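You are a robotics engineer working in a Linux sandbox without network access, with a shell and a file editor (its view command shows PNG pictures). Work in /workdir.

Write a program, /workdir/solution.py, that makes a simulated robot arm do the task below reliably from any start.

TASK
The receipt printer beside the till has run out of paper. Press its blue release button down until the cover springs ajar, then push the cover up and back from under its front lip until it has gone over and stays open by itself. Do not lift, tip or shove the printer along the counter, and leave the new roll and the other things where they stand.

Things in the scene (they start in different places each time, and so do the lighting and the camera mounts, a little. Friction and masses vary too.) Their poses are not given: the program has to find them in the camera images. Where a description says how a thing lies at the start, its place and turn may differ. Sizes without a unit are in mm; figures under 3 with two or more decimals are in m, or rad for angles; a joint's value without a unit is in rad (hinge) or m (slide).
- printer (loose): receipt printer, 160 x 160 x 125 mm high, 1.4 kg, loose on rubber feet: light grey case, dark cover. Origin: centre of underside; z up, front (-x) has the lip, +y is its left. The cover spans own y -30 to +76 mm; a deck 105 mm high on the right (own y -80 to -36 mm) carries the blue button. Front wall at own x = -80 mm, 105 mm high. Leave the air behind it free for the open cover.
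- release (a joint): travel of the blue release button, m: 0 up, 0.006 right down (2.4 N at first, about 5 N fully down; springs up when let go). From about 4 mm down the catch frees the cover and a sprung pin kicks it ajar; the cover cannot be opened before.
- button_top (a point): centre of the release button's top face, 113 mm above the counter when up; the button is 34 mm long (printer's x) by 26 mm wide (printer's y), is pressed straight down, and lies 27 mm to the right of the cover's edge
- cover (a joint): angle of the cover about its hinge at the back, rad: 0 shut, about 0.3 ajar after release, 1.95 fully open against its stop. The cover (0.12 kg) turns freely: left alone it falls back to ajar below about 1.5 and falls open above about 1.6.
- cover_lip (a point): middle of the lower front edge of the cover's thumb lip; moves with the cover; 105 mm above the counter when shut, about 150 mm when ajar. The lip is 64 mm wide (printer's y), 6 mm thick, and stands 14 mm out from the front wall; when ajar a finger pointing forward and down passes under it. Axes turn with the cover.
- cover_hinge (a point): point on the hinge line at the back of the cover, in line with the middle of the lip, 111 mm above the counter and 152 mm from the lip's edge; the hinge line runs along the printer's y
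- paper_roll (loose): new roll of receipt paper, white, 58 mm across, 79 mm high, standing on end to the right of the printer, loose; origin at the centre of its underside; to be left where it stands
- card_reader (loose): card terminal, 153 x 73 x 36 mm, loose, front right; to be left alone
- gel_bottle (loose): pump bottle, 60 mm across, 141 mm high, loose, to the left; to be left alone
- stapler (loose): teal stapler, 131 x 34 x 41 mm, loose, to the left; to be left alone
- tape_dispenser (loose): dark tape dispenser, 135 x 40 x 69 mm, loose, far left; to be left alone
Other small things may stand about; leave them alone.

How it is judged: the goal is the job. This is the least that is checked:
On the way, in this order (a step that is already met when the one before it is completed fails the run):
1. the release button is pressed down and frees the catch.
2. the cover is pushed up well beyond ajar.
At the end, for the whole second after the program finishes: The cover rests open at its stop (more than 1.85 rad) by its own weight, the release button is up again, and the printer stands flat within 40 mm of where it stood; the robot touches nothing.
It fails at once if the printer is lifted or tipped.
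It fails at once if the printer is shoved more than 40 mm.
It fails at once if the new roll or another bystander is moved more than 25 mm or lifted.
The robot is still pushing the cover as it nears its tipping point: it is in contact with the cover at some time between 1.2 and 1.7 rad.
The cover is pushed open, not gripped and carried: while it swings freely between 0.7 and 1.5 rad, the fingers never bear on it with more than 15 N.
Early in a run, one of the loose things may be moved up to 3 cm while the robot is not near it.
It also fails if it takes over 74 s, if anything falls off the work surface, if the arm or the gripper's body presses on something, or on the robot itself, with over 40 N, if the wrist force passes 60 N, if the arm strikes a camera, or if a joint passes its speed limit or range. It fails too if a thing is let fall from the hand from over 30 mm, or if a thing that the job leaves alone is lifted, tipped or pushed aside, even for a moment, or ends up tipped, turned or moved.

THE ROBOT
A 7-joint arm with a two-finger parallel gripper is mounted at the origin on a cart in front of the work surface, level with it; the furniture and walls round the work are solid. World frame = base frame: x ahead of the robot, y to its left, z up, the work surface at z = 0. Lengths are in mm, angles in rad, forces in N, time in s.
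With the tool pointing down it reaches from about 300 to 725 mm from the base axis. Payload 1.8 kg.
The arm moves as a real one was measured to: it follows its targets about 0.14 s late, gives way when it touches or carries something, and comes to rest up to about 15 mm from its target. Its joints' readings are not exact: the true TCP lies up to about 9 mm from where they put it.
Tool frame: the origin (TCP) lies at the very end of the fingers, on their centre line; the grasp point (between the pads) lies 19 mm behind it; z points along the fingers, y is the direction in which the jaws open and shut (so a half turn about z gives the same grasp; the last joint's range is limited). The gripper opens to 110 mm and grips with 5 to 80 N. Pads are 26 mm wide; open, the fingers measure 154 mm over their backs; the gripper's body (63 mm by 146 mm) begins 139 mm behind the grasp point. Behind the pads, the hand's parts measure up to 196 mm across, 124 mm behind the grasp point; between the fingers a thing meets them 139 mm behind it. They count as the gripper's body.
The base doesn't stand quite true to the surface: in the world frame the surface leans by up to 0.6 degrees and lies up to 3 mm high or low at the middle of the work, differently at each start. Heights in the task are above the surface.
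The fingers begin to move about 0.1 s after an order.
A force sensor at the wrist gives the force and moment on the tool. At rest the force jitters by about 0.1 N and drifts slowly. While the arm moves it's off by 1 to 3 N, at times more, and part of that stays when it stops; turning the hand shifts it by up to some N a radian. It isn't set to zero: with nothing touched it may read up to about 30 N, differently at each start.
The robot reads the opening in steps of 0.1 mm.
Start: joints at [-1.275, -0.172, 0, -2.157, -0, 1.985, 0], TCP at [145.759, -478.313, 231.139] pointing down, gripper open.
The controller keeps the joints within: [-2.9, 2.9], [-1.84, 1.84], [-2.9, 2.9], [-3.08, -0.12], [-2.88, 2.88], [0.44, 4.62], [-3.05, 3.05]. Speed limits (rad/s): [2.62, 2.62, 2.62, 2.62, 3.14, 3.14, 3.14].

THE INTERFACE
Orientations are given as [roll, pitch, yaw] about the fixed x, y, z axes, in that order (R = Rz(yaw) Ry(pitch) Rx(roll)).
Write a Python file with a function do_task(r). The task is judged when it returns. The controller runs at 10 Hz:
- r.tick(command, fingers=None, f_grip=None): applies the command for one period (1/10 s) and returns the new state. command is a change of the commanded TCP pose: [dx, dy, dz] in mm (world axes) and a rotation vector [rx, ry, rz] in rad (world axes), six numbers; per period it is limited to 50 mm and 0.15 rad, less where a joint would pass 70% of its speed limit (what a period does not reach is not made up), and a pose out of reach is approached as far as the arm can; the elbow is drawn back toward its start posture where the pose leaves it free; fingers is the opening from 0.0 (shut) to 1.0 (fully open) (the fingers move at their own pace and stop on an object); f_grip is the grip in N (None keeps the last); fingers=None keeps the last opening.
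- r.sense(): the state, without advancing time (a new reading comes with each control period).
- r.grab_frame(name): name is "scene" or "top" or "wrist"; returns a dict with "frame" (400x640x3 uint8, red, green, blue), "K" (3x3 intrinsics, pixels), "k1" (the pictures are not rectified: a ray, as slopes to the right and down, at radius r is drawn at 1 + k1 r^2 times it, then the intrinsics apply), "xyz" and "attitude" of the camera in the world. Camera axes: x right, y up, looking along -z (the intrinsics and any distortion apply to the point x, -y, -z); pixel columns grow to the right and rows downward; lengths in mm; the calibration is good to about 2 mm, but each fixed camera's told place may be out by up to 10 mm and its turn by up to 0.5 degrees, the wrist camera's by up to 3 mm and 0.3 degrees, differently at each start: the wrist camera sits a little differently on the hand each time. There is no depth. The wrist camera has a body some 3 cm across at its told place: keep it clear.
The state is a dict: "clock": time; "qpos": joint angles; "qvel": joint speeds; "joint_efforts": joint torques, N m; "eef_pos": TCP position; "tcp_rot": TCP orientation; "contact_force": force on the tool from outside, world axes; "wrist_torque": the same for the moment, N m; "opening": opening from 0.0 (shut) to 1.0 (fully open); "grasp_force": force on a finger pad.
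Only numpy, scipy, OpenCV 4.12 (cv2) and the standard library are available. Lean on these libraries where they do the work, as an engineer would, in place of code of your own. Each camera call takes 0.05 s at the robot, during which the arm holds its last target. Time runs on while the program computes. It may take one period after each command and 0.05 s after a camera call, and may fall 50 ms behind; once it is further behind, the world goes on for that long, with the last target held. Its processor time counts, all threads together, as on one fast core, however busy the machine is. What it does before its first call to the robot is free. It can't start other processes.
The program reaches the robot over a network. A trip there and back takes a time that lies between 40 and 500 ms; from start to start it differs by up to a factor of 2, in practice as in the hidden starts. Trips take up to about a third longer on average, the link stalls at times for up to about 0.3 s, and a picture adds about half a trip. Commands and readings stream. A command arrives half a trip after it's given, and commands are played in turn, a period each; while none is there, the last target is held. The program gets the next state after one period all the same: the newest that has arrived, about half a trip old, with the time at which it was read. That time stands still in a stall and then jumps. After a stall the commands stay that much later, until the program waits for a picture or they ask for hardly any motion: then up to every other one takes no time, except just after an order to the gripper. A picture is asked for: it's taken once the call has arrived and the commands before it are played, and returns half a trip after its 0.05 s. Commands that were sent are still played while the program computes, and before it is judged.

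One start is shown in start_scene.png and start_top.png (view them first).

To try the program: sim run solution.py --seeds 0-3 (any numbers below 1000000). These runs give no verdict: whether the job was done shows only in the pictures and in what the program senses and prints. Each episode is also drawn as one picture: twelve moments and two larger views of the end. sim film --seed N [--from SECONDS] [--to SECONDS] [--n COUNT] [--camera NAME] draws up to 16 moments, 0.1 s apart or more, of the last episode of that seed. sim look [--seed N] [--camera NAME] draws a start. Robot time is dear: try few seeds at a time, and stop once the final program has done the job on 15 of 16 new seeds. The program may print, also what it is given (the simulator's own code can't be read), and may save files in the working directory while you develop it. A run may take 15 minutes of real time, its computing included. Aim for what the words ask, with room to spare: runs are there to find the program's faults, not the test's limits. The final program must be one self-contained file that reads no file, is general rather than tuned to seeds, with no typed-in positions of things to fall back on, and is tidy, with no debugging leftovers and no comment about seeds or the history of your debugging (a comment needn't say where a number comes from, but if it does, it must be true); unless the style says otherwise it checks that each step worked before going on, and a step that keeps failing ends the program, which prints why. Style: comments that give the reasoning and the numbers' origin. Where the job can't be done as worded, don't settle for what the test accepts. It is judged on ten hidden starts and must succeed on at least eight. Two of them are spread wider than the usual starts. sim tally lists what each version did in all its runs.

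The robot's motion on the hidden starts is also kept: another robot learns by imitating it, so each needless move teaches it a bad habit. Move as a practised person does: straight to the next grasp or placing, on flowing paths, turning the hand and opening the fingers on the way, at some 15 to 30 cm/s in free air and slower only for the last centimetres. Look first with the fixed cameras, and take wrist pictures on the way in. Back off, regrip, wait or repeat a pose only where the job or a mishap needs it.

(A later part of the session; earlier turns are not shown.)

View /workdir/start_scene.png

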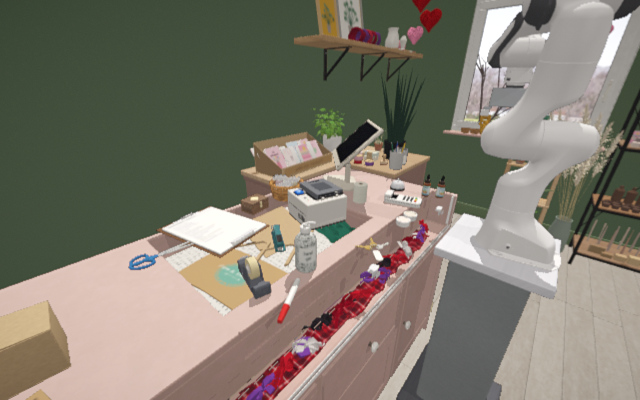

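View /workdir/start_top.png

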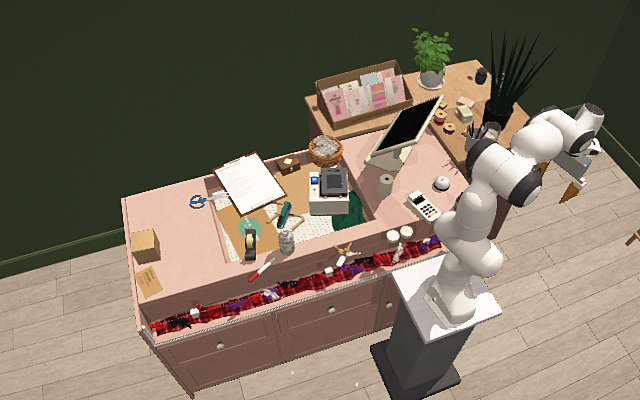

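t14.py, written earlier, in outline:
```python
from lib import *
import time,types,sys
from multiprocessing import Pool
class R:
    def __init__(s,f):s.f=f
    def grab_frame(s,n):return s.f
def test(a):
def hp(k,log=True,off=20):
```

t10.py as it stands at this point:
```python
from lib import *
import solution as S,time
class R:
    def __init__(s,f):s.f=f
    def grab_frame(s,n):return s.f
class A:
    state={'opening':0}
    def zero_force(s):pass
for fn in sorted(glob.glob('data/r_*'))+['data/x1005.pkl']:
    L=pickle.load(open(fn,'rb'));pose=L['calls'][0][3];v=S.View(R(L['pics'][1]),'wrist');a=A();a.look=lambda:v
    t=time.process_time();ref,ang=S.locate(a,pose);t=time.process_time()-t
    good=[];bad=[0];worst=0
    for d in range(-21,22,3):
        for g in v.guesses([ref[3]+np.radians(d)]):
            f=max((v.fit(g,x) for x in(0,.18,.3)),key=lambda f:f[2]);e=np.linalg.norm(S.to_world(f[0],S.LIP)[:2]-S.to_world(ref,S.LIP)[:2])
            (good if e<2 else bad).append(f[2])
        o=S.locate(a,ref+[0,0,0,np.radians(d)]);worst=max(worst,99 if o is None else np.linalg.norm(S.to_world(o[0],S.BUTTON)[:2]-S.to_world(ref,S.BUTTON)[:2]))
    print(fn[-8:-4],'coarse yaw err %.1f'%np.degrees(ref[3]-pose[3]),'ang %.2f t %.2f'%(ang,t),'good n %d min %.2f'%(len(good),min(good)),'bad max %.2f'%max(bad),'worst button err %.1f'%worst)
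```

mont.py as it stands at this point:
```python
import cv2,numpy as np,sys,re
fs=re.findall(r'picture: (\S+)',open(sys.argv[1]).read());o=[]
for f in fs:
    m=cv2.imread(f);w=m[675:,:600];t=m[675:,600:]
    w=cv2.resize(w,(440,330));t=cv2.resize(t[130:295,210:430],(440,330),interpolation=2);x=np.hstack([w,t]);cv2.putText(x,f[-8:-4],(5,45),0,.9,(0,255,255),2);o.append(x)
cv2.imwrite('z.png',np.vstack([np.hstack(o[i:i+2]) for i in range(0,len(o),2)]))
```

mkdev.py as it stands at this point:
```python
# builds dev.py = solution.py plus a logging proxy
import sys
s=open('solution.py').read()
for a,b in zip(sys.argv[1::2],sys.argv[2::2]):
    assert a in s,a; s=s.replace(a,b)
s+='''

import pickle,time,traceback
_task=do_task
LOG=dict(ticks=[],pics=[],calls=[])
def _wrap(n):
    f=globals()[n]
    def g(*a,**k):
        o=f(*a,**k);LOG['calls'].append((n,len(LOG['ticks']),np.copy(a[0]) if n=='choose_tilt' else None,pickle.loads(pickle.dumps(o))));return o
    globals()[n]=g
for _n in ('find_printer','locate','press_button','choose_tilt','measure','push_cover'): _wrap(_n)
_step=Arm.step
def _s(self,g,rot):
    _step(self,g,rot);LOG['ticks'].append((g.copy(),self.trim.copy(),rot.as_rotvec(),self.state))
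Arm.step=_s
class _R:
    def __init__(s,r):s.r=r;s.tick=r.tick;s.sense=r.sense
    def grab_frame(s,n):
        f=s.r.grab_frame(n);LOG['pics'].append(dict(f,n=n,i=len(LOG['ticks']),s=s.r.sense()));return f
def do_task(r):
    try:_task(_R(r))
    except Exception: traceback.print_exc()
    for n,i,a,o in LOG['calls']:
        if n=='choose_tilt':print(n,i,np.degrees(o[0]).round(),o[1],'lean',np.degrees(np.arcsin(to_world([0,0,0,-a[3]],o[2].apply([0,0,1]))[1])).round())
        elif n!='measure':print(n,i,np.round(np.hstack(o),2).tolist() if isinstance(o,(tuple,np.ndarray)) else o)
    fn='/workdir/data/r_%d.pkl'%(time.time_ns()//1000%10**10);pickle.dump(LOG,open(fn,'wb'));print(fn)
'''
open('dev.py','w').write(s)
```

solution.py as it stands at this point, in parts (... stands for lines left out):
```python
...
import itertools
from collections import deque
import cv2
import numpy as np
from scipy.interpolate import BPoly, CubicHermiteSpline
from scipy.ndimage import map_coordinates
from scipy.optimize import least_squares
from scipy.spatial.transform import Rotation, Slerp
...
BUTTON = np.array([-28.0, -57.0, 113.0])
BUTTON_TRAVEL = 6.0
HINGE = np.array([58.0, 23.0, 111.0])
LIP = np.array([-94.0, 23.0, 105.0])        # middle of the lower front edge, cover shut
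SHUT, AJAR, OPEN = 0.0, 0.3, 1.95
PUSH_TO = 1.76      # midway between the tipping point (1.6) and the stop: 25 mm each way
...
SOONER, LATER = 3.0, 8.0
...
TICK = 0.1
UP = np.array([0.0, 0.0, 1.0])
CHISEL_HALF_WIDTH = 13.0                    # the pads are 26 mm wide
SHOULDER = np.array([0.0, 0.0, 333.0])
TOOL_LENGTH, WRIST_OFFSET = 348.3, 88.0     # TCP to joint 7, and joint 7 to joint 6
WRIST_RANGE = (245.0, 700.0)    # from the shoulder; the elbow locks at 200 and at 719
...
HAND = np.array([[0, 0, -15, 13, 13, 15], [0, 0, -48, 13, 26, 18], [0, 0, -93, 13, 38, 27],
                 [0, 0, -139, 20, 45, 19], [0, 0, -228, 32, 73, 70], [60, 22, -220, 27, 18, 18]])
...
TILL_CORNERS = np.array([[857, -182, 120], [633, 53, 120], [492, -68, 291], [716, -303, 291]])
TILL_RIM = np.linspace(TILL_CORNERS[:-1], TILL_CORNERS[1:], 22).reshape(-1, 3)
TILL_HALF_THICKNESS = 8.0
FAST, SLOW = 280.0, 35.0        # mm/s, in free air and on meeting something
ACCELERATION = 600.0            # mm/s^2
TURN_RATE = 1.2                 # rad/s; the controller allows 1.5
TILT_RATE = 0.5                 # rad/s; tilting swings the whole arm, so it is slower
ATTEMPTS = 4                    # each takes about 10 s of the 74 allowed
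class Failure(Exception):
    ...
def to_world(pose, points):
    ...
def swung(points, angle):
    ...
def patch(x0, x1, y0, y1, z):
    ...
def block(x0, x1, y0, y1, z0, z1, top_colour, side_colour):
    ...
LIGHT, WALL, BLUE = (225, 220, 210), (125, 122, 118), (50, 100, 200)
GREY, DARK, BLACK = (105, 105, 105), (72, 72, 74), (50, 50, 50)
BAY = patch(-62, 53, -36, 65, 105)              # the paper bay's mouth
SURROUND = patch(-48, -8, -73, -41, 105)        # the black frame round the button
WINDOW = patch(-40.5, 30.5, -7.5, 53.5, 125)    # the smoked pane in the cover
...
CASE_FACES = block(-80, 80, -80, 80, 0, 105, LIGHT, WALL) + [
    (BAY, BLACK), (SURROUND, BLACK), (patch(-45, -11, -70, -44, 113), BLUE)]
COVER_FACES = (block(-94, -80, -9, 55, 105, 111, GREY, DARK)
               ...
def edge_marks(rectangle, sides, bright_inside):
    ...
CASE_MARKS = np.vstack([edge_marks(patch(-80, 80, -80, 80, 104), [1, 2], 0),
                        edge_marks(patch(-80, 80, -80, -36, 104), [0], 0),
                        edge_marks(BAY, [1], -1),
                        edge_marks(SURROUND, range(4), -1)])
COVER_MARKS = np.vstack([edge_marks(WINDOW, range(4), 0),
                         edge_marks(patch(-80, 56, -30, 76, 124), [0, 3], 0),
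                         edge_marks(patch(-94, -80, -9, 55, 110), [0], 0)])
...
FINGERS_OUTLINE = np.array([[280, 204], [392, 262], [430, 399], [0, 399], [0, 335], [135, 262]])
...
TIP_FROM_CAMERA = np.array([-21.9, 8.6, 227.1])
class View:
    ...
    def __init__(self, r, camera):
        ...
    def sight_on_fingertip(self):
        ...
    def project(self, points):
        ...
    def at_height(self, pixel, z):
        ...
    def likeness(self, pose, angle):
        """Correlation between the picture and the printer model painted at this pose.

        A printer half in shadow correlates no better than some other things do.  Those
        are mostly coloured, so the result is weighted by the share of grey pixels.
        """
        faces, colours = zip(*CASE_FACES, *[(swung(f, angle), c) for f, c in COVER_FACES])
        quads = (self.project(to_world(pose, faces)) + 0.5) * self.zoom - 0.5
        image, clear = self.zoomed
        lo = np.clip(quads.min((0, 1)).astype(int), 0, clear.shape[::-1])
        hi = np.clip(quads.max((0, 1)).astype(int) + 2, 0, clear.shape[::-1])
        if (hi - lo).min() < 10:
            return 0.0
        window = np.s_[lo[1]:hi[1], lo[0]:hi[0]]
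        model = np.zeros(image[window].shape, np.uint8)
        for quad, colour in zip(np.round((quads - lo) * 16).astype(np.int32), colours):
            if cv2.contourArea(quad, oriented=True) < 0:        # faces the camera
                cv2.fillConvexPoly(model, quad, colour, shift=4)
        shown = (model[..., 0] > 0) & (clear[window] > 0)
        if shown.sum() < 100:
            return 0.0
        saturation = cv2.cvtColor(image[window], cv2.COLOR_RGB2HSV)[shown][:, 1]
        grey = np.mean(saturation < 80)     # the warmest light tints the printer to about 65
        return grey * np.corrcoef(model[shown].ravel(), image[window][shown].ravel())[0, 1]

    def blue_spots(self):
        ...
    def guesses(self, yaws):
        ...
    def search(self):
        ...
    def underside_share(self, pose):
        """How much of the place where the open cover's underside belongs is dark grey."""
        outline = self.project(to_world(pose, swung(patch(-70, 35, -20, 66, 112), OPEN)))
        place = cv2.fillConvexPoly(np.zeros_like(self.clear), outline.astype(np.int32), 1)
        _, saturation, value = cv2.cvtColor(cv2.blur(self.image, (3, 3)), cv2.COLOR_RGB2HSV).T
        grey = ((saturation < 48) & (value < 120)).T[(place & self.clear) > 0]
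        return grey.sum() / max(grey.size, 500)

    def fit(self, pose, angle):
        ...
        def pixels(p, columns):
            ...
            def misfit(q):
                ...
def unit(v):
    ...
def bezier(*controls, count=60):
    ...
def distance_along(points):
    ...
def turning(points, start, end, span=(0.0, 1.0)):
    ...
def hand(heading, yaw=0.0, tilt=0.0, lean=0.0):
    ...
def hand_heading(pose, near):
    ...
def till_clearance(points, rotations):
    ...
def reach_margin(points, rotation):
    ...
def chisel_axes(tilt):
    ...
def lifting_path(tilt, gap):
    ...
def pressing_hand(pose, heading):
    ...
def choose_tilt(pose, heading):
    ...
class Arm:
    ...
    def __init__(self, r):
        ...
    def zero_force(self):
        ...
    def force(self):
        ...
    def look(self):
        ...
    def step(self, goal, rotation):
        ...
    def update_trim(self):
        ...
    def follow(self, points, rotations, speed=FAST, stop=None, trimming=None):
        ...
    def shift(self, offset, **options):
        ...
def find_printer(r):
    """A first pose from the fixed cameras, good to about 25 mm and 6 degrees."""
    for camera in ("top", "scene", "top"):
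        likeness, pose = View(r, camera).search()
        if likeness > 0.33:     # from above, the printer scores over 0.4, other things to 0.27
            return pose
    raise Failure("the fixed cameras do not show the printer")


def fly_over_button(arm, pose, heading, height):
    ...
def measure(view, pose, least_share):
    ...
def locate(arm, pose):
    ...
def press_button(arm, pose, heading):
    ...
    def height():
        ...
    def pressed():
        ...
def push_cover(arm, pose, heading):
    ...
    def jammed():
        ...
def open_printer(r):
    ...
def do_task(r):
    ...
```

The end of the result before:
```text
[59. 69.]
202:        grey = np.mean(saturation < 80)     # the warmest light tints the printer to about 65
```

```bash
cd /workdir && sim run solution.py --seeds 5000-5007 2>&1 | tee run9.txt | grep -v drawn; python3 mont.py run9.txt
```

View /workdir/z.png

```text
seed 5000: ran (13.25 s, 0.15 s of it while the program computed)
  peaks (forces smoothed over 0.04 s; joint_speed as a share of its limit): {'wrist_N': 16.39, 'joint_speed': 0.3}
  printed:
    The printer's cover stands open.
seed 5001: ran (13.84 s, 0.17 s of it while the program computed)
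  peaks (forces smoothed over 0.04 s; joint_speed as a share of its limit): {'wrist_N': 16.65, 'joint_speed': 0.3}
  printed:
    The printer's cover stands open.
seed 5002: ran (13.1 s, 0.12 s of it while the program computed)
  peaks (forces smoothed over 0.04 s; joint_speed as a share of its limit): {'wrist_N': 15.79, 'joint_speed': 0.33}
  printed:
    The printer's cover stands open.
seed 5003: ran (13.81 s, 0.16 s of it while the program computed)
  peaks (forces smoothed over 0.04 s; joint_speed as a share of its limit): {'wrist_N': 18.84, 'joint_speed': 0.36}
  printed:
    The printer's cover stands open.
seed 5004: ran (14.62 s, 0.15 s of it while the program computed)
  peaks (forces smoothed over 0.04 s; joint_speed as a share of its limit): {'wrist_N': 15.56, 'joint_speed': 0.35}
  printed:
    The printer's cover stands open.
seed 5005: ran (14.18 s, 0.19 s of it while the program computed)
  peaks (forces smoothed over 0.04 s; joint_speed as a share of its limit): {'wrist_N': 13.31, 'joint_speed': 0.31}
  printed:
    The printer's cover stands open.
seed 5006: ran (14.53 s, 0.13 s of it while the program computed)
  peaks (forces smoothed over 0.04 s; joint_speed as a share of its limit): {'wrist_N': 16.6, 'joint_speed': 0.32}
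  printed:
    The printer's cover stands open.
seed 5007: ran (14.63 s, 0.19 s of it while the program computed)
  peaks (forces smoothed over 0.04 s; joint_speed as a share of its limit): {'wrist_N': 18.99, 'joint_speed': 0.3}
  printed:
    The printer's cover stands open.
8 run
```

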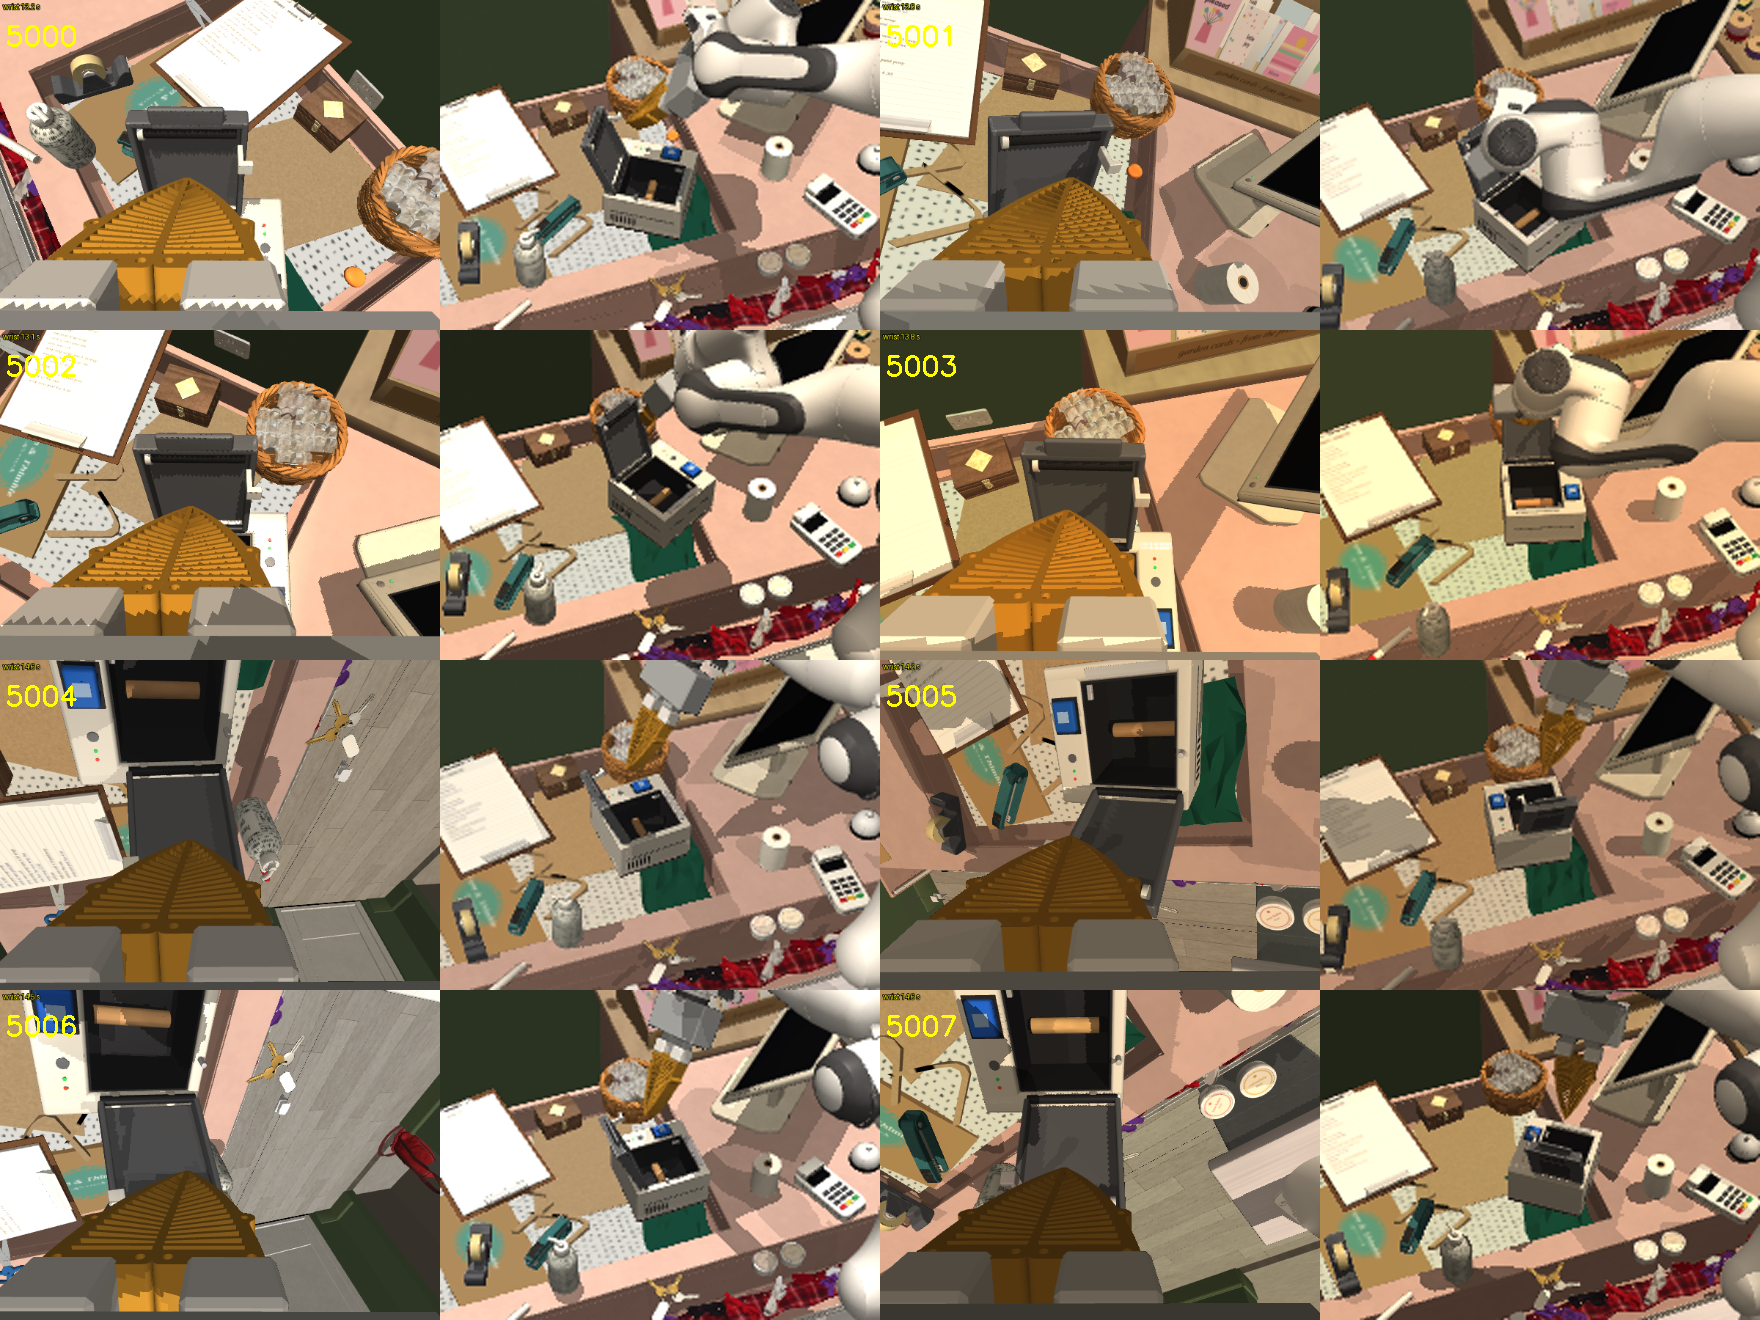

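```bash
cd /workdir && python3 - <<'E'
import cv2,numpy as np,re
f=[x for x in re.findall(r'picture: (\S+)',open('run9.txt').read()) if '5003' in x][0]
m=cv2.imread(f);w=m[675:,:600];print(w.shape)
w=cv2.resize(w,(440,330));p=w[148:180,160:245];h=cv2.cvtColor(cv2.blur(p,(3,3)),cv2.COLOR_BGR2HSV).reshape(-1,3)
print(np.percentile(h,[10,50,75,90],axis=0))
E
for s in 5003 71 226 177 197 79 220; do sim look --seed $s --camera wrist; done
```

```text
(450, 600, 3)
[[17. 69. 59.]
 [17. 71. 71.]
 [17. 71. 75.]
 [17. 71. 75.]]
picture: /workdir/pics/look_348.png
picture: /workdir/pics/look_349.png
picture: /workdir/pics/look_350.png
picture: /workdir/pics/look_351.png
picture: /workdir/pics/look_352.png
picture: /workdir/pics/look_353.png
picture: /workdir/pics/look_354.png
```

```bash
cd /workdir && python3 mkdev.py && sim run dev.py --seeds 5003 | tee run10.txt; python3 - <<'E'
from t14 import *
import solution as S,re
fn=re.findall(r'/workdir/data/r_\S+',open('run10.txt').read())[0]
o=[]
for n,i in ((fn,None),('data/r_5055545114.pkl',71),('data/r_5055479020.pkl',216),('data/r_5057207087.pkl',136)):
    L=pickle.load(open(n,'rb'));pose=[c[2] for c in L['calls'] if c[0]=='choose_tilt'][-1];v=S.View(R(L['pics'][-1]),'wrist')
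    q=v.project(S.to_world(pose,S.swung(S.patch(-70,35,-20,66,112),1.95))).astype(np.int32);m=(cv2.fillConvexPoly(np.zeros_like(v.clear),q,1)&v.clear)>0
    print('underside',v.underside_share(pose),np.percentile(cv2.cvtColor(cv2.blur(v.image,(3,3)),cv2.COLOR_RGB2HSV)[m],[50,90],axis=0).ravel())
    t=L['pics'][0];print(' top score',S.View(R(t),'top').search()[0],'mean',t['frame'].mean((0,1)),None if i is None else F[i]['frame'].mean((0,1)))
    m=cv2.fillConvexPoly(np.zeros((400,640),np.uint8),proj(t,S.to_world(L['calls'][0][3],S.patch(-70,70,-70,70,110))).astype(np.int32),1)>0
    print(' top sat',np.percentile(cv2.cvtColor(t['frame'],cv2.COLOR_RGB2HSV)[m][:,1],[50,75]))
    if i in(None,71):
        im=v.image[...,::-1].copy();cv2.polylines(im,[q],True,(0,255,0));o.append(np.hstack([t['frame'][...,::-1],im]))
cv2.imwrite('z.png',np.vstack(o))
E
```

View /workdir/z.png

```text
seed 5003: ran (13.82 s, 0.19 s of it while the program computed)
  peaks (forces smoothed over 0.04 s; joint_speed as a share of its limit): {'wrist_N': 18.1, 'joint_speed': 0.36}
  printed:
    The printer's cover stands open.
    find_printer 0 [558.85, 222.1, 0.0, 5.97]
    locate 32 [553.83, 234.62, -0.45, 6.05, 0.01]
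    press_button 54 [552.56, 234.34, 2.14, 6.05]
    choose_tilt 54 35.0 16 lean -0.0
    push_cover 107 True
    /workdir/data/r_5311646098.pkl
seed 5003 drawn, picture: /workdir/pics/film_82_5003.png
1 run
underside 0.8261565318591795 [15. 40. 56. 17. 52. 64.]
 top score 0.45084076998804495 mean [107.266  96.298  73.77 ] None
 top sat [65.   67.75]
underside 1.0 [ 0. 10. 52. 20. 15. 69.]
 top score 0.6950452657350223 mean [121.097 108.213  89.248] [121.096 108.212  89.249]
 top sat [58. 69.]
underside 0.9339285714285714 [15. 22. 53. 23. 30. 59.]
 top score 0.5789464290106515 mean [114.996 104.677  80.759] [114.997 104.68   80.761]
 top sat [59. 66.]
underside 0.9929890560875513 [120.   5.  51. 150.  10.  52.]
 top score 0.5126533944089622 mean [108.181  96.21   82.242] [108.182  96.212  82.24 ]
 top sat [26. 29.]
```

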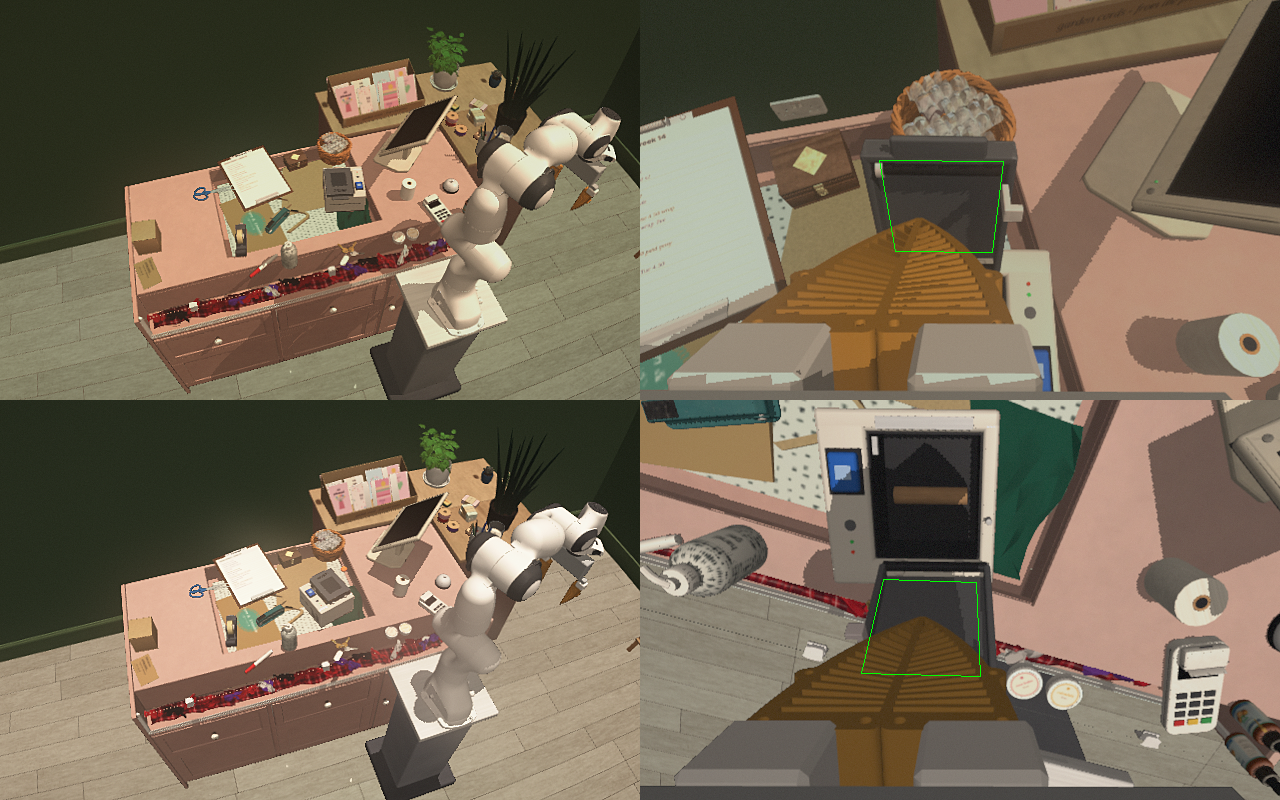

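```bash
cd /workdir && cat > t19.py <<'E'
from t14 import *
import solution as S
def share(v,pose,mode,lim):
    o=v.project(S.to_world(pose,S.swung(S.patch(-70,35,-20,66,112),1.95)));m=(cv2.fillConvexPoly(np.zeros_like(v.clear),o.astype(np.int32),1)&v.clear)>0
    im=cv2.blur(v.image,(3,3))
    if mode:
        w=np.median(np.vstack([im[345:380,80:170].reshape(-1,3),im[345:380,290:380].reshape(-1,3)]),0);im=np.uint8(im*(w.min()/w))
    h=cv2.cvtColor(im,cv2.COLOR_RGB2HSV)[m]
    return ((h[:,1]<lim)&(h[:,2]<120)).sum()/max(len(h),500)
Ls=[pickle.load(open(fn,'rb')) for fn in sorted(glob.glob('data/r_*'))]
for L in Ls:
    im=L['pics'][-1]['frame'];print(np.median(np.vstack([im[345:380,80:170].reshape(-1,3),im[345:380,290:380].reshape(-1,3)]),0),end=' ')
print()
for tint in ([1,1,1],[1,.96,.9],[.9,.96,1]):
  for mode,lim in((0,48),(0,60),(0,70),(1,36),(1,48)):
    op=[];bg=[];sh=[]
    for L in Ls:
        pose=[c[2] for c in L['calls'] if c[0]=='choose_tilt'][-1];V=lambda f:S.View(R(dict(f,frame=np.uint8(f['frame']*np.array(tint)))),'wrist');v=V(L['pics'][-1])
        op.append(share(v,pose,mode,lim));bg+=[share(v,np.r_[S.to_world(pose,d),pose[3]],mode,lim) for d in([0,130,0],[0,-150,0])]
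        sh+=[share(V(f),pose,mode,lim) for f in L['pics'][1:-1]]
    print(tint,mode,lim,'open',np.sort(op)[:3],'bg',np.sort(bg)[-5:],'not open',np.sort(sh)[-4:])
E
python3 t19.py
cat > t20.py <<'E'
import t14
from t14 import *
F0=list(F)
def go(a):
    th,tint=a
    t14.F=[dict(f,frame=np.uint8(f['frame']*np.array(tint))) for f in F0]
    return test((f'{th} {tint}',[('saturation < 80',f'saturation < {th}')]))
if __name__=='__main__':
    for l in Pool(4).imap(go,[(th,t) for th in(80,100,115) for t in([1,1,1],[1,.96,.9],[.9,.96,1])]):print(l,flush=True)
E
OMP_NUM_THREADS=1 OPENBLAS_NUM_THREADS=1 python3 t20.py
```

```text
[135. 124. 112.] [129. 124. 118.] [87. 83. 79.] [105. 102. 100.] [92. 88. 84.] [116. 111. 106.] [106. 100.  94.] [108. 103.  99.] [180. 172. 163.] [154. 149. 143.] [105.  99.  93.] [94. 90. 84.] [100.  95.  89.] [195. 179. 158.] [99. 94. 88.] [228. 222. 215.] [153. 139. 122.] 
[1, 1, 1] 0 48 open [0.826 0.934 0.941] bg [0.462 0.47  0.53  0.748 0.792] not open [0.101 0.107 0.316 0.32 ]
[1, 1, 1] 0 60 open [0.934 0.941 0.973] bg [0.467 0.475 0.537 0.748 0.849] not open [0.109 0.112 0.317 0.321]
[1, 1, 1] 0 70 open [0.934 0.941 0.977] bg [0.483 0.485 0.543 0.748 0.852] not open [0.299 0.322 0.326 0.351]
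[1, 1, 1] 1 36 open [0.487 0.937 0.954] bg [0.44  0.495 0.499 0.554 0.791] not open [0.223 0.326 0.331 0.483]
[1, 1, 1] 1 48 open [0.948 0.954 0.978] bg [0.55  0.654 0.685 0.78  0.793] not open [0.332 0.336 0.379 0.72 ]
[1, 0.96, 0.9] 0 48 open [0.    0.535 0.785] bg [0.261 0.42  0.432 0.737 0.741] not open [0.016 0.016 0.022 0.109]
[1, 0.96, 0.9] 0 60 open [0.151 0.913 0.916] bg [0.306 0.457 0.469 0.747 0.777] not open [0.074 0.116 0.165 0.166]
[1, 0.96, 0.9] 0 70 open [0.797 0.934 0.94 ] bg [0.463 0.471 0.533 0.748 0.853] not open [0.103 0.121 0.32  0.324]
[1, 0.96, 0.9] 1 36 open [0.797 0.945 0.959] bg [0.513 0.537 0.56  0.885 0.885] not open [0.36  0.368 0.368 0.695]
[1, 0.96, 0.9] 1 48 open [0.957 0.959 0.98 ] bg [0.688 0.697 0.795 0.89  0.893] not open [0.369 0.369 0.467 0.933]
[0.9, 0.96, 1] 0 48 open [0.943 0.954 0.978] bg [0.51  0.51  0.554 0.604 0.802] not open [0.303 0.331 0.336 0.834]
[0.9, 0.96, 1] 0 60 open [0.943 0.954 0.978] bg [0.517 0.554 0.614 0.676 0.802] not open [0.305 0.333 0.338 0.842]
[0.9, 0.96, 1] 0 70 open [0.943 0.954 0.978] bg [0.554 0.582 0.633 0.802 0.804] not open [0.307 0.334 0.339 0.845]
[0.9, 0.96, 1] 1 36 open [0.484 0.88  0.955] bg [0.449 0.499 0.5   0.554 0.803] not open [0.252 0.326 0.331 0.585]
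[0.9, 0.96, 1] 1 48 open [0.94  0.956 0.978] bg [0.587 0.656 0.685 0.779 0.808] not open [0.332 0.335 0.337 0.766]
80 [1, 1, 1] good [0.409 0.431 0.442 0.658] wrongyaw [0.258 0.41  0.428] other [0.163 0.26  0.269] margin [0.155 0.157 0.173 0.206] [250 224 110  78] 0.220
80 [1, 0.96, 0.9] good [0.261 0.294 0.295 0.603] wrongyaw [0.223 0.401 0.418] other [0.139 0.241 0.242] margin [0.113 0.13  0.158 0.159] [132 250 216  23] 0.205
80 [0.9, 0.96, 1] good [0.421 0.438 0.457 0.676] wrongyaw [0.275 0.428 0.438] other [0.171 0.285 0.316] margin [0.115 0.153 0.18  0.203] [250 224 110 150] 0.228
100 [1, 1, 1] good [0.423 0.44  0.452 0.678] wrongyaw [0.28  0.435 0.468] other [0.172 0.336 0.368] margin [0.12  0.153 0.184 0.197] [250 224 110 226] 0.223
100 [1, 0.96, 0.9] good [0.403 0.426 0.437 0.652] wrongyaw [0.265 0.407 0.423] other [0.151 0.263 0.271] margin [0.152 0.167 0.17  0.207] [250 224 110   2] 0.197
100 [0.9, 0.96, 1] good [0.425 0.442 0.465 0.69 ] wrongyaw [0.292 0.458 0.477] other [0.193 0.389 0.393] margin [0.116 0.154 0.182 0.183] [250 224 110 150] 0.231
115 [1, 1, 1] good [0.43  0.443 0.457 0.689] wrongyaw [0.291 0.455 0.481] other [0.193 0.402 0.404] margin [0.123 0.153 0.164 0.185] [250 224  95 110] 0.224
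115 [1, 0.96, 0.9] good [0.418 0.434 0.444 0.667] wrongyaw [0.275 0.427 0.455] other [0.159 0.296 0.373] margin [0.12  0.163 0.183 0.207] [250 224 110 226] 0.198
115 [0.9, 0.96, 1] good [0.43  0.443 0.466 0.693] wrongyaw [0.301 0.469 0.488] other [0.212 0.399 0.402] margin [0.105 0.119 0.154 0.177] [144 250 224  95] 0.230
```

```bash
cd /workdir && python3 - <<'E'
s=open('solution.py').read()
def rep(a,b):
    global s
    assert s.count(a)==1,a; s=s.replace(a,b)
rep("grey = np.mean(saturation < 80)     # the warmest light tints the printer to about 65","grey = np.mean(saturation < 100)    # warm light tints the printer to as much as 70")
rep("if likeness > 0.33:     # from above, the printer scores over 0.4, other things to 0.27","if likeness > 0.33:     # from above, the printer scores over 0.4, others rarely 0.3")
rep("        grey = ((saturation < 48) & (value < 120))","        # The underside's saturation reaches some 50 in warm light, and its value some 80.\n        grey = ((saturation < 70) & (value < 120))")
open('solution.py','w').write(s)
E
diff v15.py solution.py; awk 'length>100' solution.py; python3 t10.py | cut -c1-130 | tail -6; sim run solution.py --seeds 6000-6007 2>&1 | tee run11.txt | grep -v drawn; python3 mont.py run11.txt
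```

View /workdir/z.png

```text
181c181,185
<         """Correlation between the picture and the printer model painted at this pose."""
---
>         """Correlation between the picture and the printer model painted at this pose.
> 
>         A printer half in shadow correlates no better than some other things do.  Those
>         are mostly coloured, so the result is weighted by the share of grey pixels.
>         """
197c201,203
<         return np.corrcoef(model[shown].ravel(), image[window][shown].ravel())[0, 1]
---
>         saturation = cv2.cvtColor(image[window], cv2.COLOR_RGB2HSV)[shown][:, 1]
>         grey = np.mean(saturation < 100)    # warm light tints the printer to as much as 70
>         return grey * np.corrcoef(model[shown].ravel(), image[window][shown].ravel())[0, 1]
226c232,233
<         grey = ((saturation < 48) & (value < 120)).T[(place & self.clear) > 0]
---
>         # The underside's saturation reaches some 50 in warm light, and its value some 80.
>         grey = ((saturation < 70) & (value < 120)).T[(place & self.clear) > 0]
475c482
<         if likeness > 0.48:     # the printer scores 0.58 or more, other things up to 0.43
---
>         if likeness > 0.33:     # from above, the printer scores over 0.4, others rarely 0.3
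3149 coarse yaw err 1.9 ang 0.03 t 0.10 good n 8 min 0.73 bad max 0.46 worst button err 0.3
9020 coarse yaw err -2.5 ang 0.03 t 0.09 good n 8 min 0.77 bad max 0.65 worst button err 14.3
5114 coarse yaw err -1.1 ang 0.04 t 0.09 good n 6 min 0.53 bad max 0.60 worst button err 1.8
7087 coarse yaw err 1.4 ang -0.00 t 0.07 good n 7 min 0.80 bad max 0.57 worst button err 0.9
6098 coarse yaw err 4.9 ang 0.01 t 0.09 good n 7 min 0.54 bad max 0.44 worst button err 0.7
1005 coarse yaw err 1.1 ang 0.02 t 0.07 good n 6 min 0.75 bad max 0.57 worst button err 0.8
seed 6000: ran (13.76 s, 0.07 s of it while the program computed)
  peaks (forces smoothed over 0.04 s; joint_speed as a share of its limit): {'wrist_N': 16.48, 'joint_speed': 0.32}
  printed:
    The printer's cover stands open.
seed 6001: ran (14.46 s, 0.15 s of it while the program computed)
  peaks (forces smoothed over 0.04 s; joint_speed as a share of its limit): {'wrist_N': 17.9, 'joint_speed': 0.32}
  printed:
    The printer's cover stands open.
seed 6002: ran (13.66 s, 0.17 s of it while the program computed)
  peaks (forces smoothed over 0.04 s; joint_speed as a share of its limit): {'wrist_N': 14.81, 'joint_speed': 0.35}
  printed:
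    The printer's cover stands open.
seed 6003: ran (14.21 s, 0.12 s of it while the program computed)
  peaks (forces smoothed over 0.04 s; joint_speed as a share of its limit): {'wrist_N': 19.57, 'joint_speed': 0.26}
  printed:
    The printer's cover stands open.
seed 6004: ran (13.65 s, 0.12 s of it while the program computed)
  peaks (forces smoothed over 0.04 s; joint_speed as a share of its limit): {'wrist_N': 14.33, 'joint_speed': 0.3}
  printed:
    The printer's cover stands open.
seed 6005: ran (13.64 s, 0.14 s of it while the program computed)
  peaks (forces smoothed over 0.04 s; joint_speed as a share of its limit): {'wrist_N': 15.42, 'joint_speed': 0.46}
  printed:
    The printer's cover stands open.
seed 6006: ran (14.56 s, 0.14 s of it while the program computed)
  peaks (forces smoothed over 0.04 s; joint_speed as a share of its limit): {'wrist_N': 15.24, 'joint_speed': 0.29}
  printed:
    The printer's cover stands open.
seed 6007: ran (14.04 s, 0.2 s of it while the program computed)
  peaks (forces smoothed over 0.04 s; joint_speed as a share of its limit): {'wrist_N': 16.55, 'joint_speed': 0.36}
  printed:
    The printer's cover stands open.
8 run
```

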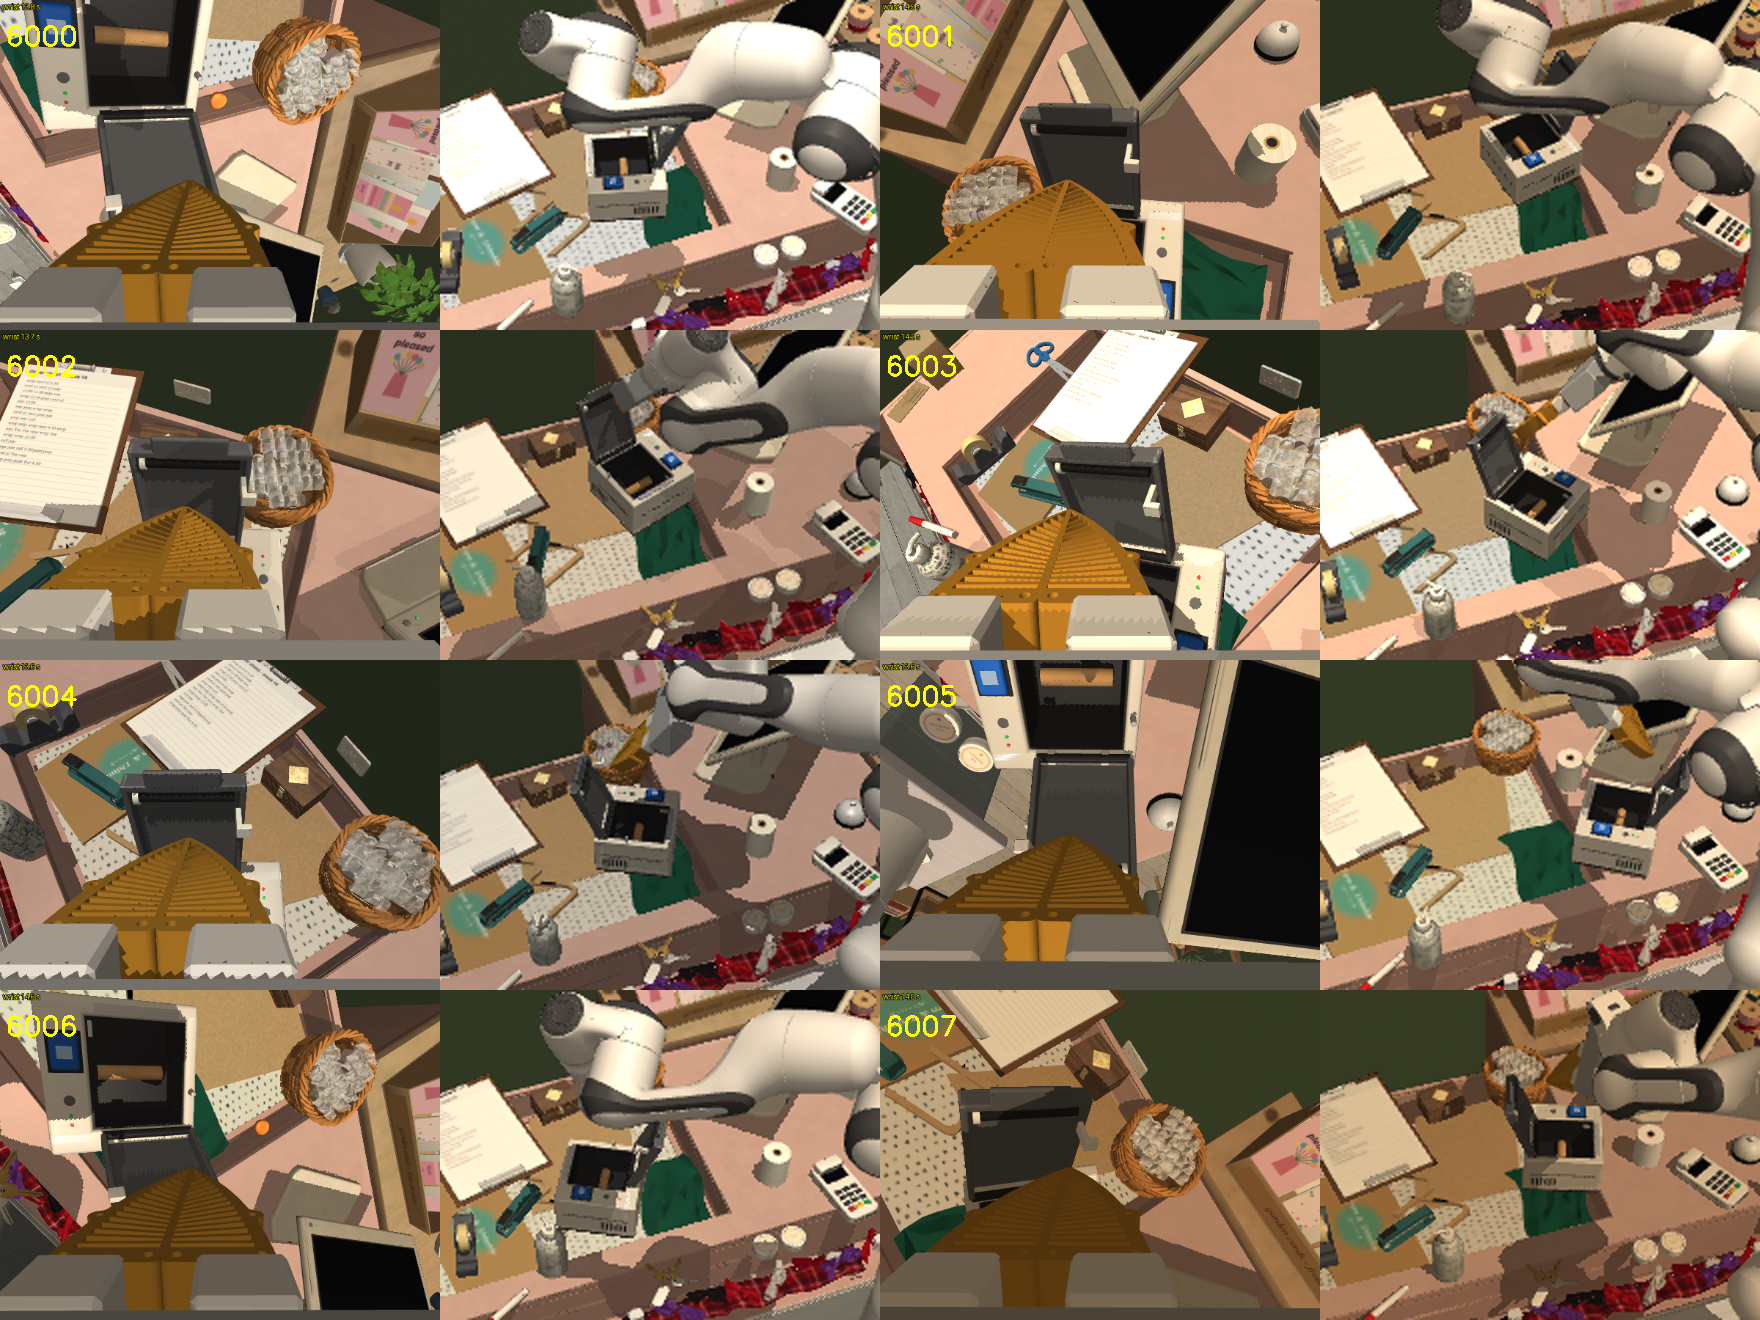

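```bash
cd /workdir && cat > t21.py <<'E'
from t14 import *
import solution as S
class A:
    state={'opening':0}
    def zero_force(s):pass
for fn in sorted(glob.glob('data/r_*'))+['data/x1005.pkl']:
    L=pickle.load(open(fn,'rb'));pose=L['calls'][0][3];v=S.View(R(L['pics'][1]),'wrist');a=A();a.look=lambda:v
    ref,ang=S.locate(a,pose);bad=[]
    for d in range(-21,22,1):
        o=S.locate(a,ref+[0,0,0,np.radians(d)]);e=99 if o is None else np.linalg.norm(S.to_world(o[0],S.BUTTON)[:2]-S.to_world(ref,S.BUTTON)[:2])
        if e>3:bad.append((d,round(e,1)))
    print(fn[-8:-4],'coarse yaw err %.1f'%np.degrees(ref[3]-pose[3]),bad)
E
OMP_NUM_THREADS=1 python3 t21.py
```

```text
4832 coarse yaw err 2.0 []
6423 coarse yaw err 1.2 []
0137 coarse yaw err -1.1 []
7528 coarse yaw err 0.3 []
4846 coarse yaw err -0.7 []
4389 coarse yaw err 3.1 []
6730 coarse yaw err 0.1 []
6211 coarse yaw err 2.1 []
9909 coarse yaw err 0.6 []
8322 coarse yaw err 0.2 []
1622 coarse yaw err 0.1 []
5155 coarse yaw err 1.9 []
3149 coarse yaw err 1.9 []
9020 coarse yaw err -2.5 [(15, np.float64(14.3)), (20, np.float64(14.3))]
5114 coarse yaw err -1.1 []
7087 coarse yaw err 1.4 []
6098 coarse yaw err 4.9 []
1005 coarse yaw err 1.1 []
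```

```bash
cd /workdir && sim run solution.py --seeds 6008-6015 2>&1 | tee run12.txt | grep -v drawn; python3 mont.py run12.txt; sim tally | tail -40
```

View /workdir/z.png

```text
seed 6008: ran (13.57 s, 0.17 s of it while the program computed)
  peaks (forces smoothed over 0.04 s; joint_speed as a share of its limit): {'wrist_N': 14.47, 'joint_speed': 0.34}
  printed:
    The printer's cover stands open.
seed 6009: ran (14.61 s, 0.32 s of it while the program computed)
  peaks (forces smoothed over 0.04 s; joint_speed as a share of its limit): {'wrist_N': 16.0, 'joint_speed': 0.38}
  printed:
    The printer's cover stands open.
seed 6010: ran (14.49 s, 0.07 s of it while the program computed)
  peaks (forces smoothed over 0.04 s; joint_speed as a share of its limit): {'wrist_N': 14.36, 'joint_speed': 0.35}
  printed:
    The printer's cover stands open.
seed 6011: ran (13.39 s, 0.12 s of it while the program computed)
  peaks (forces smoothed over 0.04 s; joint_speed as a share of its limit): {'wrist_N': 14.83, 'joint_speed': 0.24}
  printed:
    The printer's cover stands open.
seed 6012: ran (14.23 s, 0.16 s of it while the program computed)
  peaks (forces smoothed over 0.04 s; joint_speed as a share of its limit): {'wrist_N': 15.22, 'joint_speed': 0.35}
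  printed:
    The printer's cover stands open.
seed 6013: ran (13.89 s, 0.3 s of it while the program computed)
  peaks (forces smoothed over 0.04 s; joint_speed as a share of its limit): {'wrist_N': 17.65, 'joint_speed': 0.27}
  printed:
    The printer's cover stands open.
seed 6014: ran (14.58 s, 0.22 s of it while the program computed)
  peaks (forces smoothed over 0.04 s; joint_speed as a share of its limit): {'wrist_N': 16.4, 'joint_speed': 0.44}
  printed:
    The printer's cover stands open.
seed 6015: ran (14.09 s, 0.16 s of it while the program computed)
  peaks (forces smoothed over 0.04 s; joint_speed as a share of its limit): {'wrist_N': 15.73, 'joint_speed': 0.3}
  printed:
    The printer's cover stands open.
8 run
versions 1-8: 16 runs
version 9, solution.py: 8 runs, on seeds 1000-1007; peak wrist force 19 N, highest fall 0 mm, largest shift of a thing to be left alone 0 mm
version 10, dev.py: 1 runs, on seeds 1005; peak wrist force 1 N, highest fall 0 mm, largest shift of a thing to be left alone 0 mm
version 11, solution.py: 8 runs, on seeds 2000-2007; peak wrist force 20 N, highest fall 0 mm, largest shift of a thing to be left alone 0 mm
version 12, dev.py: 1 runs, on seeds 2002; peak wrist force 16 N, highest fall 0 mm, largest shift of a thing to be left alone 0 mm
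version 13, dev.py: 1 runs, on seeds 2002; peak wrist force 15 N, highest fall 0 mm, largest shift of a thing to be left alone 0 mm
version 14, solution.py: 16 runs, on seeds 3000-3015; peak wrist force 20 N, highest fall 0 mm, largest shift of a thing to be left alone 0 mm
version 15, solution.py: 17 runs, on seeds 3011,4000-4015; peak wrist force 21 N, highest fall 0 mm, largest shift of a thing to be left alone 0 mm
version 16, dev.py: 3 runs, on seeds 71,146,226; peak wrist force 16 N, highest fall 0 mm, largest shift of a thing to be left alone 0 mm
version 17, solution.py: 2 runs, on seeds 154,4015; peak wrist force 17 N, highest fall 0 mm, largest shift of a thing to be left alone 0 mm
version 18, solution.py: 8 runs, on seeds 5000-5007; peak wrist force 19 N, highest fall 0 mm, largest shift of a thing to be left alone 0 mm
version 19, dev.py: 1 runs, on seeds 5003; peak wrist force 18 N, highest fall 0 mm, largest shift of a thing to be left alone 0 mm
version 20, solution.py as it stands: 16 runs, on seeds 6000-6015; peak wrist force 20 N, highest fall 0 mm, largest shift of a thing to be left alone 0 mm
```

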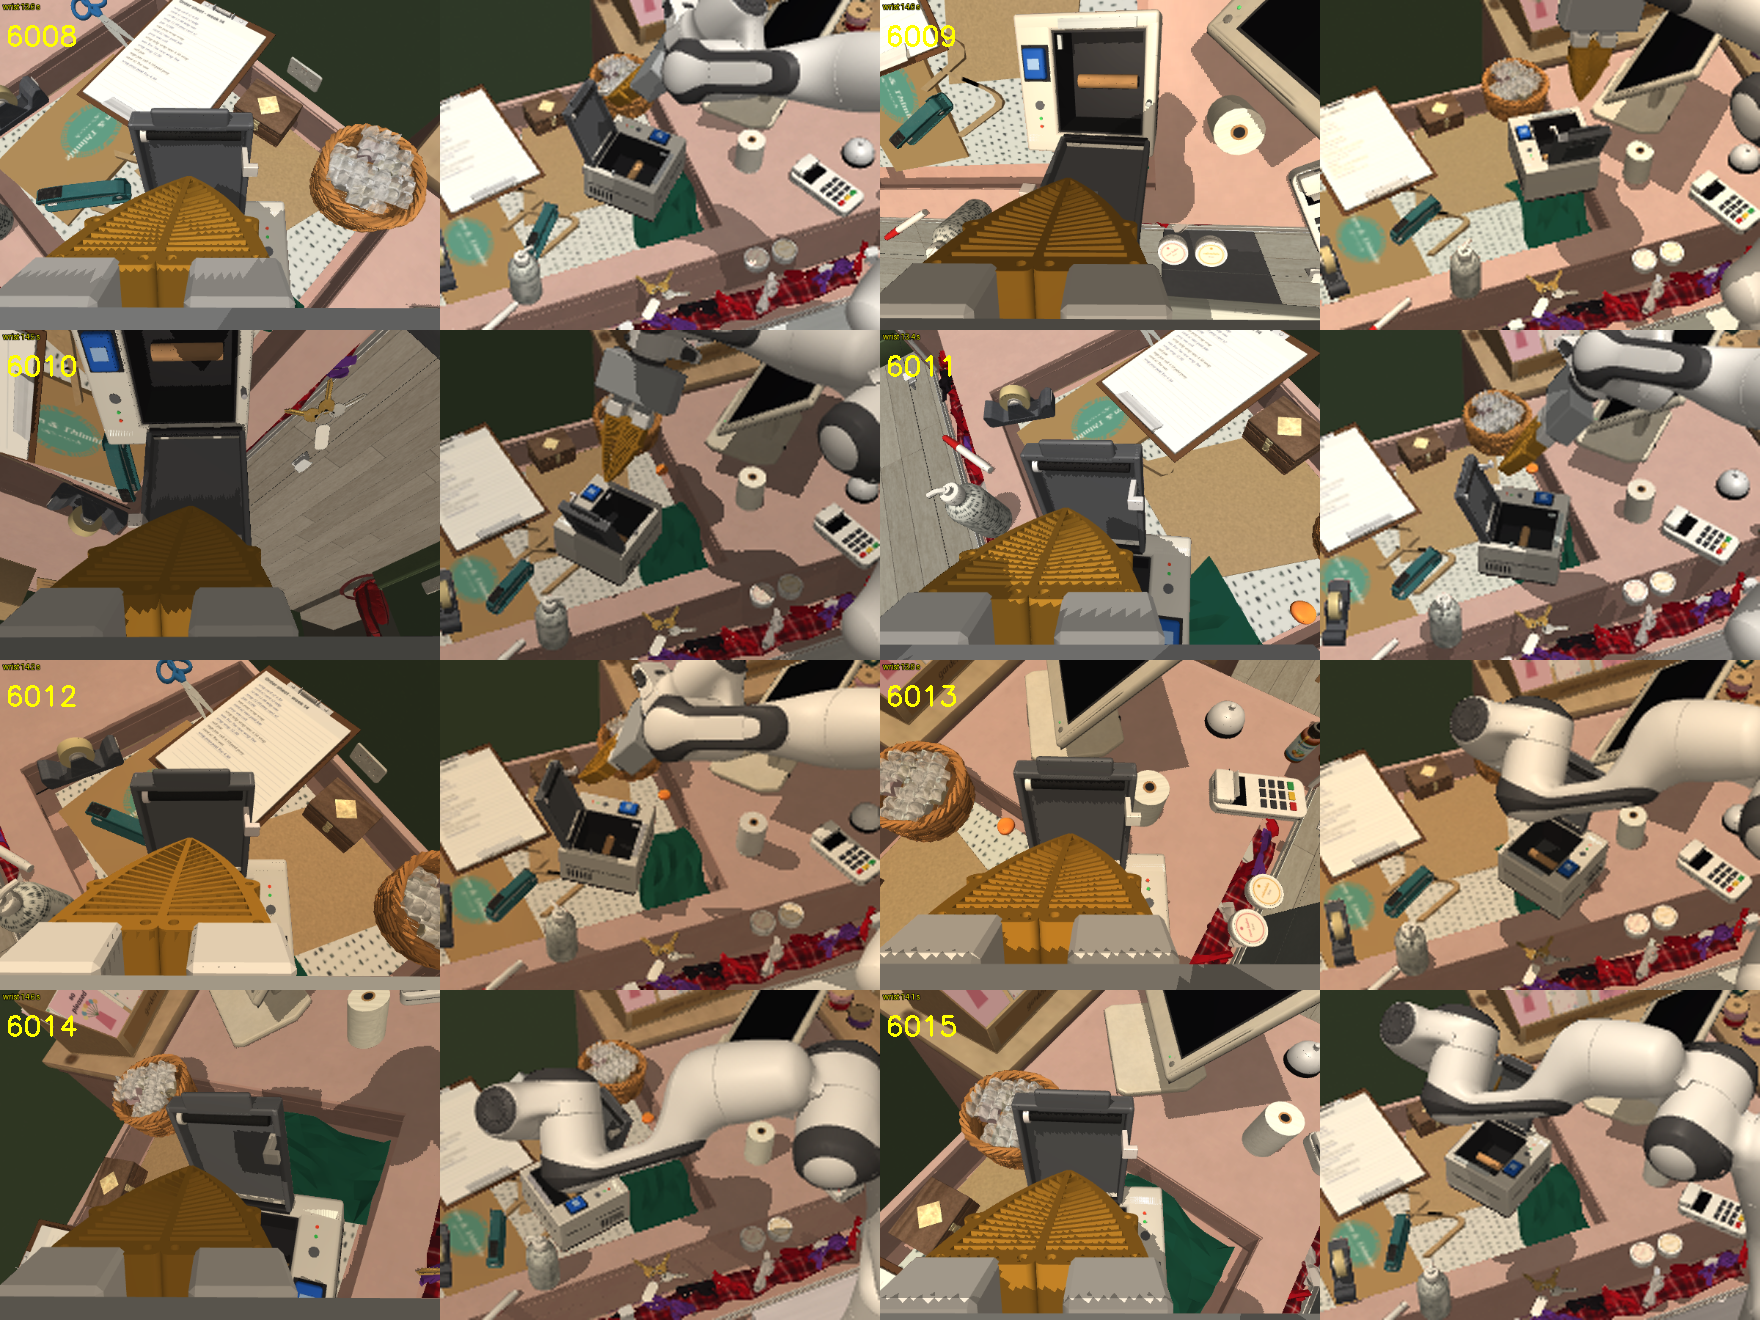

